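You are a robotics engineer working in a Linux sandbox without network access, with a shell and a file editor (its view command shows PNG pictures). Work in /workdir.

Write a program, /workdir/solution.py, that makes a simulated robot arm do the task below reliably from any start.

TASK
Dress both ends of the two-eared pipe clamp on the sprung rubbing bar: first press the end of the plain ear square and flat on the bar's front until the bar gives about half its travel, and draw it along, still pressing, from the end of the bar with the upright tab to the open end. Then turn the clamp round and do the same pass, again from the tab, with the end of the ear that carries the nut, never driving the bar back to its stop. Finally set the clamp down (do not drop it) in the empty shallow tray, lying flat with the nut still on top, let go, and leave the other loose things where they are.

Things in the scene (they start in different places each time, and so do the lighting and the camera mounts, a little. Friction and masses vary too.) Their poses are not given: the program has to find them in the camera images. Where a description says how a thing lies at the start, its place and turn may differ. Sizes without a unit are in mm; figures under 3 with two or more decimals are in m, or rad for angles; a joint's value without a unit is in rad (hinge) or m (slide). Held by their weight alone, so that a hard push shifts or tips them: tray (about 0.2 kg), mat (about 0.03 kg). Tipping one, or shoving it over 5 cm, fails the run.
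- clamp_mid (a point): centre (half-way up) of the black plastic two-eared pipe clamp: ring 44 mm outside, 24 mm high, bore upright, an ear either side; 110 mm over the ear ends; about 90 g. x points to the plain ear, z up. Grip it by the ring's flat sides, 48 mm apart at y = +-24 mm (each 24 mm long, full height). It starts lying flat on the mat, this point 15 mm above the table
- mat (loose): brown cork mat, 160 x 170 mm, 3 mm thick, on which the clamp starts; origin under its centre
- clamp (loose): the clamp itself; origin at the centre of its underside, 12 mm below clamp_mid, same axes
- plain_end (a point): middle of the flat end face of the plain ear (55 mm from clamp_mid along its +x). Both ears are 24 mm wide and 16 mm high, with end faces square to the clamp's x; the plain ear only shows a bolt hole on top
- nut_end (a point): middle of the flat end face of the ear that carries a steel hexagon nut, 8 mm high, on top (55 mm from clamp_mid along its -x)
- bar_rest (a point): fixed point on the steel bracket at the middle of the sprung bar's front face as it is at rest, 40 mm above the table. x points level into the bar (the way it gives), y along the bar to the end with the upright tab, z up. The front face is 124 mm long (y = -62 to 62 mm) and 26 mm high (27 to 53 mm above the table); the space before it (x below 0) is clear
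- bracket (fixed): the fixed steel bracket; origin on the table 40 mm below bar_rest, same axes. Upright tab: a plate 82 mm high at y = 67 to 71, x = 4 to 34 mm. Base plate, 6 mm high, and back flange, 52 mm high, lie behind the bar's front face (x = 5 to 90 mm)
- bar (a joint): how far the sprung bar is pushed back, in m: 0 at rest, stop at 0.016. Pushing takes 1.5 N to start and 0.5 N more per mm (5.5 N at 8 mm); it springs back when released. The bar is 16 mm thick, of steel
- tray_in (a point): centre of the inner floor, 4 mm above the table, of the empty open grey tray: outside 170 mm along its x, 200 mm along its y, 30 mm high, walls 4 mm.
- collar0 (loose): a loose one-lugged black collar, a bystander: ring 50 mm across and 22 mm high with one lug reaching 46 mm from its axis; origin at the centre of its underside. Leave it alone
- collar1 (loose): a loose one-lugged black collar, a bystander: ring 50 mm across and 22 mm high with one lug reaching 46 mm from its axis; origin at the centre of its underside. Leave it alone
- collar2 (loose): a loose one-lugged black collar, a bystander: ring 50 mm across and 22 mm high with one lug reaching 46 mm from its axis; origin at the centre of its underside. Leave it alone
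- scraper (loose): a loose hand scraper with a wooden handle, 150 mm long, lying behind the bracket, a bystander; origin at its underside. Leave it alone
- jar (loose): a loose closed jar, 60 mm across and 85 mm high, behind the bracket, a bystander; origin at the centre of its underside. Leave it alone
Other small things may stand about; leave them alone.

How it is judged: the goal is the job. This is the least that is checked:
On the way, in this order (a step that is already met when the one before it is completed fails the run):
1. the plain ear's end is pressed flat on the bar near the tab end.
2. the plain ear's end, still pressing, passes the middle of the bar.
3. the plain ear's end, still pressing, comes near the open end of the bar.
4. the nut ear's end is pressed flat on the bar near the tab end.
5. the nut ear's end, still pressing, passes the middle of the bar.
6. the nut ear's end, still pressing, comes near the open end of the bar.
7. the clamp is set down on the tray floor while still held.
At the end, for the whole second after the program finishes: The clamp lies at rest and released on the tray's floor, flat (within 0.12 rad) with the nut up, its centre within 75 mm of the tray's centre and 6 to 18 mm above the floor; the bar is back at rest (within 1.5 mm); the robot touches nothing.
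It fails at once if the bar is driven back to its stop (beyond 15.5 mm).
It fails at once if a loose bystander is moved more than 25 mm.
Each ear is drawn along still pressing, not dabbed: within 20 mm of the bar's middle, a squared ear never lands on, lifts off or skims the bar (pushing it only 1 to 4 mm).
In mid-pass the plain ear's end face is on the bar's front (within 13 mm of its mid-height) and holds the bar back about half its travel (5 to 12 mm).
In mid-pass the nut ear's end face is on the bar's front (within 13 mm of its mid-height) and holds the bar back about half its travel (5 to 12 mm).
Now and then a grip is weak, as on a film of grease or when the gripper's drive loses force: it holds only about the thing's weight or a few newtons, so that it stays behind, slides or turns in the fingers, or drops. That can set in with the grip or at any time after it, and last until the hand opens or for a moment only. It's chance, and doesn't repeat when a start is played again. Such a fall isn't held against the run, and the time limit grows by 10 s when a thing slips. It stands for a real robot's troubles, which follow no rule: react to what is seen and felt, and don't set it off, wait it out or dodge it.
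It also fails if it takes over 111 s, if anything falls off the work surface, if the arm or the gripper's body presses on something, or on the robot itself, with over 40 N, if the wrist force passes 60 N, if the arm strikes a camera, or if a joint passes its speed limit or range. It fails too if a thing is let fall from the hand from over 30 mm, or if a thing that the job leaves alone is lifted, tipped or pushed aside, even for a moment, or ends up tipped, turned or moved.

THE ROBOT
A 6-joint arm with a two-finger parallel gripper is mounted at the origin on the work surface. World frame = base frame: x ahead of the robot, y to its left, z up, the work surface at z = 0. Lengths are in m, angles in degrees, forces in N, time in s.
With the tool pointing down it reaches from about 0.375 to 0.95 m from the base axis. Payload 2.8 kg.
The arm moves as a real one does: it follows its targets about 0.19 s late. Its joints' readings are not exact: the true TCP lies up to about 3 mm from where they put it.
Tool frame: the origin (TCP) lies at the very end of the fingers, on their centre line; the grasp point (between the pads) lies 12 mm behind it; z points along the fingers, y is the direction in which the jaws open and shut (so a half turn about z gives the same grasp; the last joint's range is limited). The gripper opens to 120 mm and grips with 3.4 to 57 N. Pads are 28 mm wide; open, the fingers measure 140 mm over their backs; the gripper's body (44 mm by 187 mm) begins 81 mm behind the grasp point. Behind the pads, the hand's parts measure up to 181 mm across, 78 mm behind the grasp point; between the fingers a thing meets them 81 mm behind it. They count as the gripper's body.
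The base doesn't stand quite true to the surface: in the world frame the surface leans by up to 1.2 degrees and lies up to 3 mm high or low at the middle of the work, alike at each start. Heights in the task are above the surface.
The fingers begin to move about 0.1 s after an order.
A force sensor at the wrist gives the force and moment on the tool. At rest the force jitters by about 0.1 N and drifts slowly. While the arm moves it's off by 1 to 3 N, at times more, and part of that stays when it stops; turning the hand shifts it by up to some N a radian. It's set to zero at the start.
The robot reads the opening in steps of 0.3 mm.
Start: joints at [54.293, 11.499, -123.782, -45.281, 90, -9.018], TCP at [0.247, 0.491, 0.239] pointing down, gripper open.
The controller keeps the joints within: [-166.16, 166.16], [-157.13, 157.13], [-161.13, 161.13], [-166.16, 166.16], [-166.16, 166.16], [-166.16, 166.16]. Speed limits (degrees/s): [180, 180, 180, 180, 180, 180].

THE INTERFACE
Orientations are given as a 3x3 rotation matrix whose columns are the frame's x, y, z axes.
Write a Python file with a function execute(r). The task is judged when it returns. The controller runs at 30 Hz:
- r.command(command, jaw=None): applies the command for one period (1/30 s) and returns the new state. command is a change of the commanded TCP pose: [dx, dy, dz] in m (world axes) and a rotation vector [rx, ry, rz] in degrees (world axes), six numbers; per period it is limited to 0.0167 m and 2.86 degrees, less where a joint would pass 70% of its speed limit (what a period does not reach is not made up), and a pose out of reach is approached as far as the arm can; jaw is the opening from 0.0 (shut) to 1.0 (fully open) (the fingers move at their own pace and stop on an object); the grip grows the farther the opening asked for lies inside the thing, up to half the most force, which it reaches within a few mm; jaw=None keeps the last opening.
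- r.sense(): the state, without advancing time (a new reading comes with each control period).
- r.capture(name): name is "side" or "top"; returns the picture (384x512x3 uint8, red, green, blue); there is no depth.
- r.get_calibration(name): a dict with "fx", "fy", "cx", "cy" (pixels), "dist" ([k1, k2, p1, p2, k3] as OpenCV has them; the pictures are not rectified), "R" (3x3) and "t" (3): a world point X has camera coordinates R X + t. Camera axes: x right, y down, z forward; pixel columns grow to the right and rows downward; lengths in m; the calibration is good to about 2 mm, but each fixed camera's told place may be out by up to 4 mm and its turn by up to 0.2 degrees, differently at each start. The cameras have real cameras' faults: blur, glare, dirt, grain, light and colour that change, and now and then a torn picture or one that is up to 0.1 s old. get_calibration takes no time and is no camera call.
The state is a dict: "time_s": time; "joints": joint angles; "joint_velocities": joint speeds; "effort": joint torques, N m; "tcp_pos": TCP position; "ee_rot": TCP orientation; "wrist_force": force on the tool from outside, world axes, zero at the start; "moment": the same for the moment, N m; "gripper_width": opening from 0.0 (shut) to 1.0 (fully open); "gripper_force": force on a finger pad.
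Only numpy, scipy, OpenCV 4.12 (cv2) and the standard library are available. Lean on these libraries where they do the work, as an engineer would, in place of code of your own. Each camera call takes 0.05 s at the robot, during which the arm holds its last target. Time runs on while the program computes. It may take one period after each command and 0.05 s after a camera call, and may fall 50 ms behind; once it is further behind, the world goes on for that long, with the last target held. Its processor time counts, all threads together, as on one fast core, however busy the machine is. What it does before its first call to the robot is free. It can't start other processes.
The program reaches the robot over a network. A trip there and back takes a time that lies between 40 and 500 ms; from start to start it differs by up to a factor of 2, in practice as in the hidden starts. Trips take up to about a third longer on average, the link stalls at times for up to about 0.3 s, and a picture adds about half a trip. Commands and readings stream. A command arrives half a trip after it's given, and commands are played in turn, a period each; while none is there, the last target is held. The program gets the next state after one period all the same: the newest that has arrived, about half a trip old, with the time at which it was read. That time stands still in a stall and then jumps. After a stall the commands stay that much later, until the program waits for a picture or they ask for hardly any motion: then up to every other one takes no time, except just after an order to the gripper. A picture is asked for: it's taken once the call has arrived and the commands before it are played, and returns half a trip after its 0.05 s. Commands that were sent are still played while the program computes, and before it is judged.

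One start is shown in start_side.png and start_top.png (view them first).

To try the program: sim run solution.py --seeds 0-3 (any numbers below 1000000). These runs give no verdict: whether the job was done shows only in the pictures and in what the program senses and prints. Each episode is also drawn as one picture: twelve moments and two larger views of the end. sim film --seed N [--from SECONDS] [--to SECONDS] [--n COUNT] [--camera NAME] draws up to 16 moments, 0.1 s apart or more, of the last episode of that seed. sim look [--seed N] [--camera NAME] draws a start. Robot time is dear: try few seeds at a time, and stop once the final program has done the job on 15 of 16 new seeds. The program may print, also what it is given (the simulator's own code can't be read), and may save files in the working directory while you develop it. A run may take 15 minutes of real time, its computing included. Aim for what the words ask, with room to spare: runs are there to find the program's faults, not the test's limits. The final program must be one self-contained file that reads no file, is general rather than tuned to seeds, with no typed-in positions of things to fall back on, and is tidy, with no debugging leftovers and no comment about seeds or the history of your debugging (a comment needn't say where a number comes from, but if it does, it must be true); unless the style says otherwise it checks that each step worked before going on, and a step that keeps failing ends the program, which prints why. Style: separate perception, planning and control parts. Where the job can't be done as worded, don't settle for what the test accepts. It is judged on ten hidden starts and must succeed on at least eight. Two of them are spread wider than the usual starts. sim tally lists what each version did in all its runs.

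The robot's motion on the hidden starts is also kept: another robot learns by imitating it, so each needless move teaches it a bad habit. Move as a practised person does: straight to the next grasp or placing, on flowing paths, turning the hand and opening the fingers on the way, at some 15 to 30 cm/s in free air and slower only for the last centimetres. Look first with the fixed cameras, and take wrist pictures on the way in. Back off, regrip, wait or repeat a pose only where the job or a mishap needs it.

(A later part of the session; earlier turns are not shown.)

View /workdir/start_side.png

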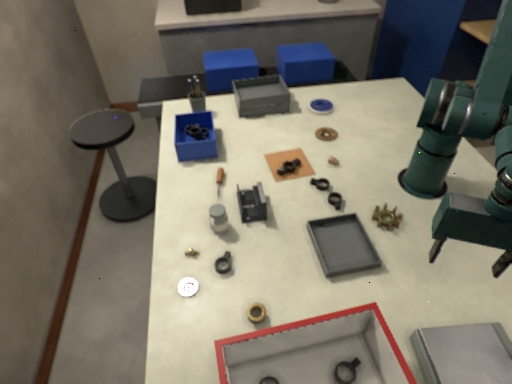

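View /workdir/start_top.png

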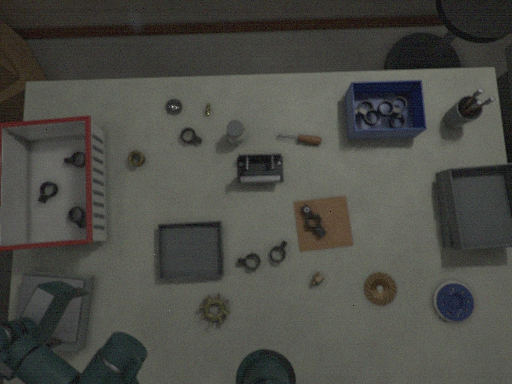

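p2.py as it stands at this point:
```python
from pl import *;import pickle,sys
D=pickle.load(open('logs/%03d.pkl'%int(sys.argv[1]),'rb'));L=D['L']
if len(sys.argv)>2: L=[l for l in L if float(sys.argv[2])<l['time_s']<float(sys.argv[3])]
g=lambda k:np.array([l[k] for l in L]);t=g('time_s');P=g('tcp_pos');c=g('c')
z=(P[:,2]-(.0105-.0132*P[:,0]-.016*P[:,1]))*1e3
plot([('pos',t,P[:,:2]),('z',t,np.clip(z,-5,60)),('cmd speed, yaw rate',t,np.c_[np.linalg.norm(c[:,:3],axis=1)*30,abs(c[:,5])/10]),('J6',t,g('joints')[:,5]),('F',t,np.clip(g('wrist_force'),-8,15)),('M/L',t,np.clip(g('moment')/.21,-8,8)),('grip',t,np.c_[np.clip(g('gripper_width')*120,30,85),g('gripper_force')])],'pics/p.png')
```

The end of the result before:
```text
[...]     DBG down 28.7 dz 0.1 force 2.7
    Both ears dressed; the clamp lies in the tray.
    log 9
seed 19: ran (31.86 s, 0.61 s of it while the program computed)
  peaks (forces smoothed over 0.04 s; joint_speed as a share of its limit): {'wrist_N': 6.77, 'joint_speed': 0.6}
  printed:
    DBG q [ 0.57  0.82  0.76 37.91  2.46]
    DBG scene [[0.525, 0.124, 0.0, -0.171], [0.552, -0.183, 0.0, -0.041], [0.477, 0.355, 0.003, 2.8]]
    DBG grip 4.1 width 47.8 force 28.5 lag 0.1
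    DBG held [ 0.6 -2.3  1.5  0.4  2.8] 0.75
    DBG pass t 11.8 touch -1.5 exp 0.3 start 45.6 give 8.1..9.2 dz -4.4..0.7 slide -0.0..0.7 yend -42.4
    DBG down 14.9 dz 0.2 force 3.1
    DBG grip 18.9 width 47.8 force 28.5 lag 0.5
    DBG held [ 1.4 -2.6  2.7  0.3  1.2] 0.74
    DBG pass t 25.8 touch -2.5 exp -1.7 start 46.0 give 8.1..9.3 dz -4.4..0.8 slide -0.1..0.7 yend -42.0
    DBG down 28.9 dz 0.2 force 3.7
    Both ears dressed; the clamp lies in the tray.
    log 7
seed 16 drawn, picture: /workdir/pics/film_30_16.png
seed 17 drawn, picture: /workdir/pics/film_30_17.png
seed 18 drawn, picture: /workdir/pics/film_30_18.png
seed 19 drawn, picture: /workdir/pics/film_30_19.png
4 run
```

```bash
cd /workdir; sim film --seed 16 --from 17.6 --to 20.2 --n 4 --camera side; sim film --seed 16 --from 17.6 --to 20.2 --n 4 --camera top; python3 p2.py 10
```

View /workdir/pics/film_30_16.png

```text
picture: /workdir/pics/part_0_16.png
picture: /workdir/pics/part_1_16.png
```

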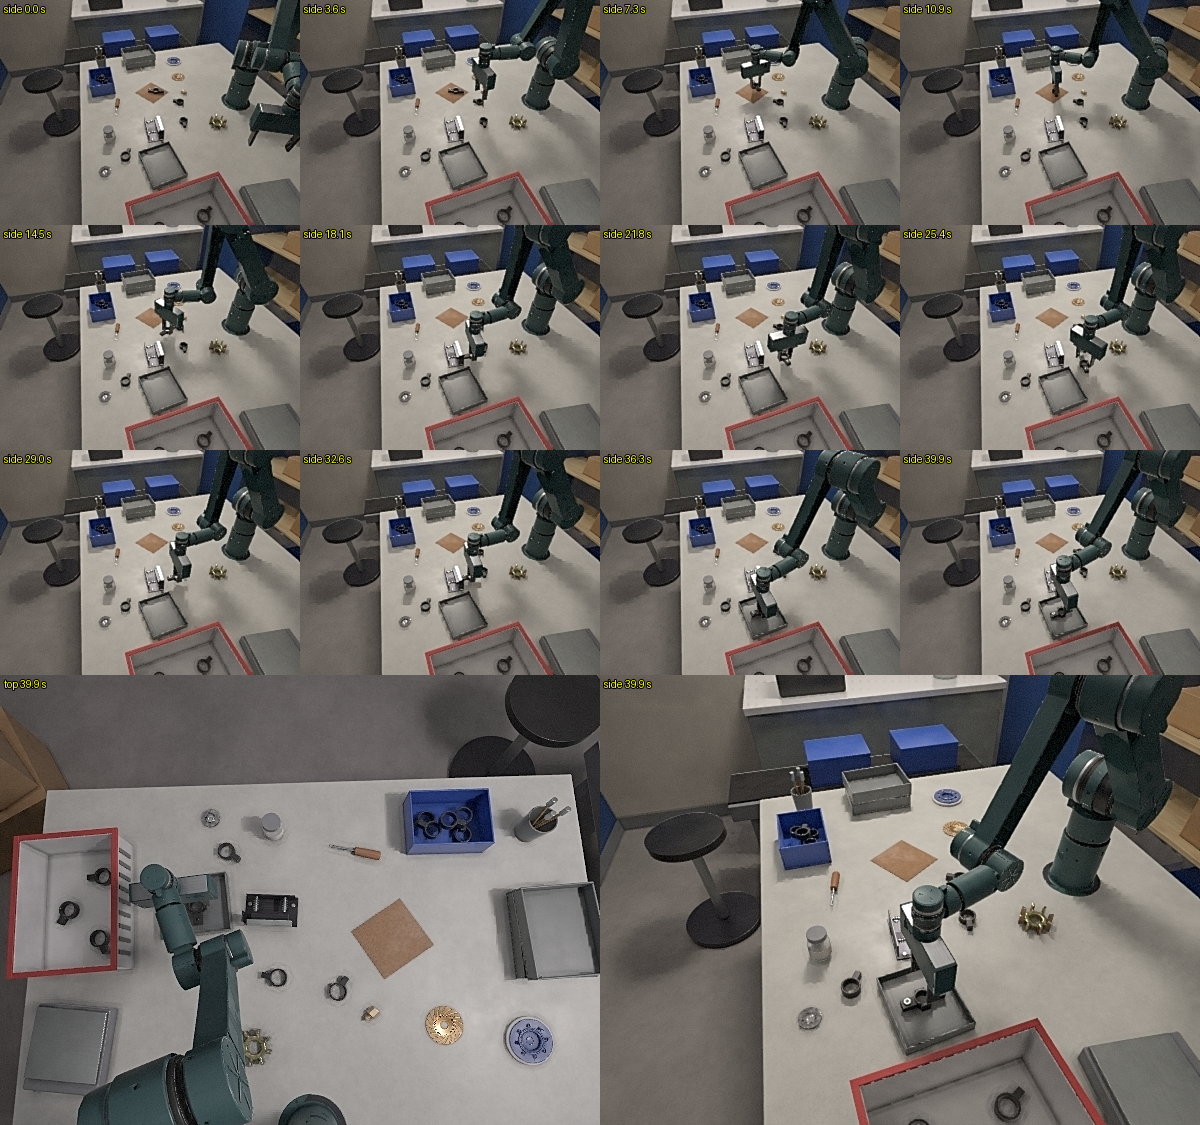

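View /workdir/pics/part_0_16.png

View /workdir/pics/part_1_16.png

View /workdir/pics/p.png

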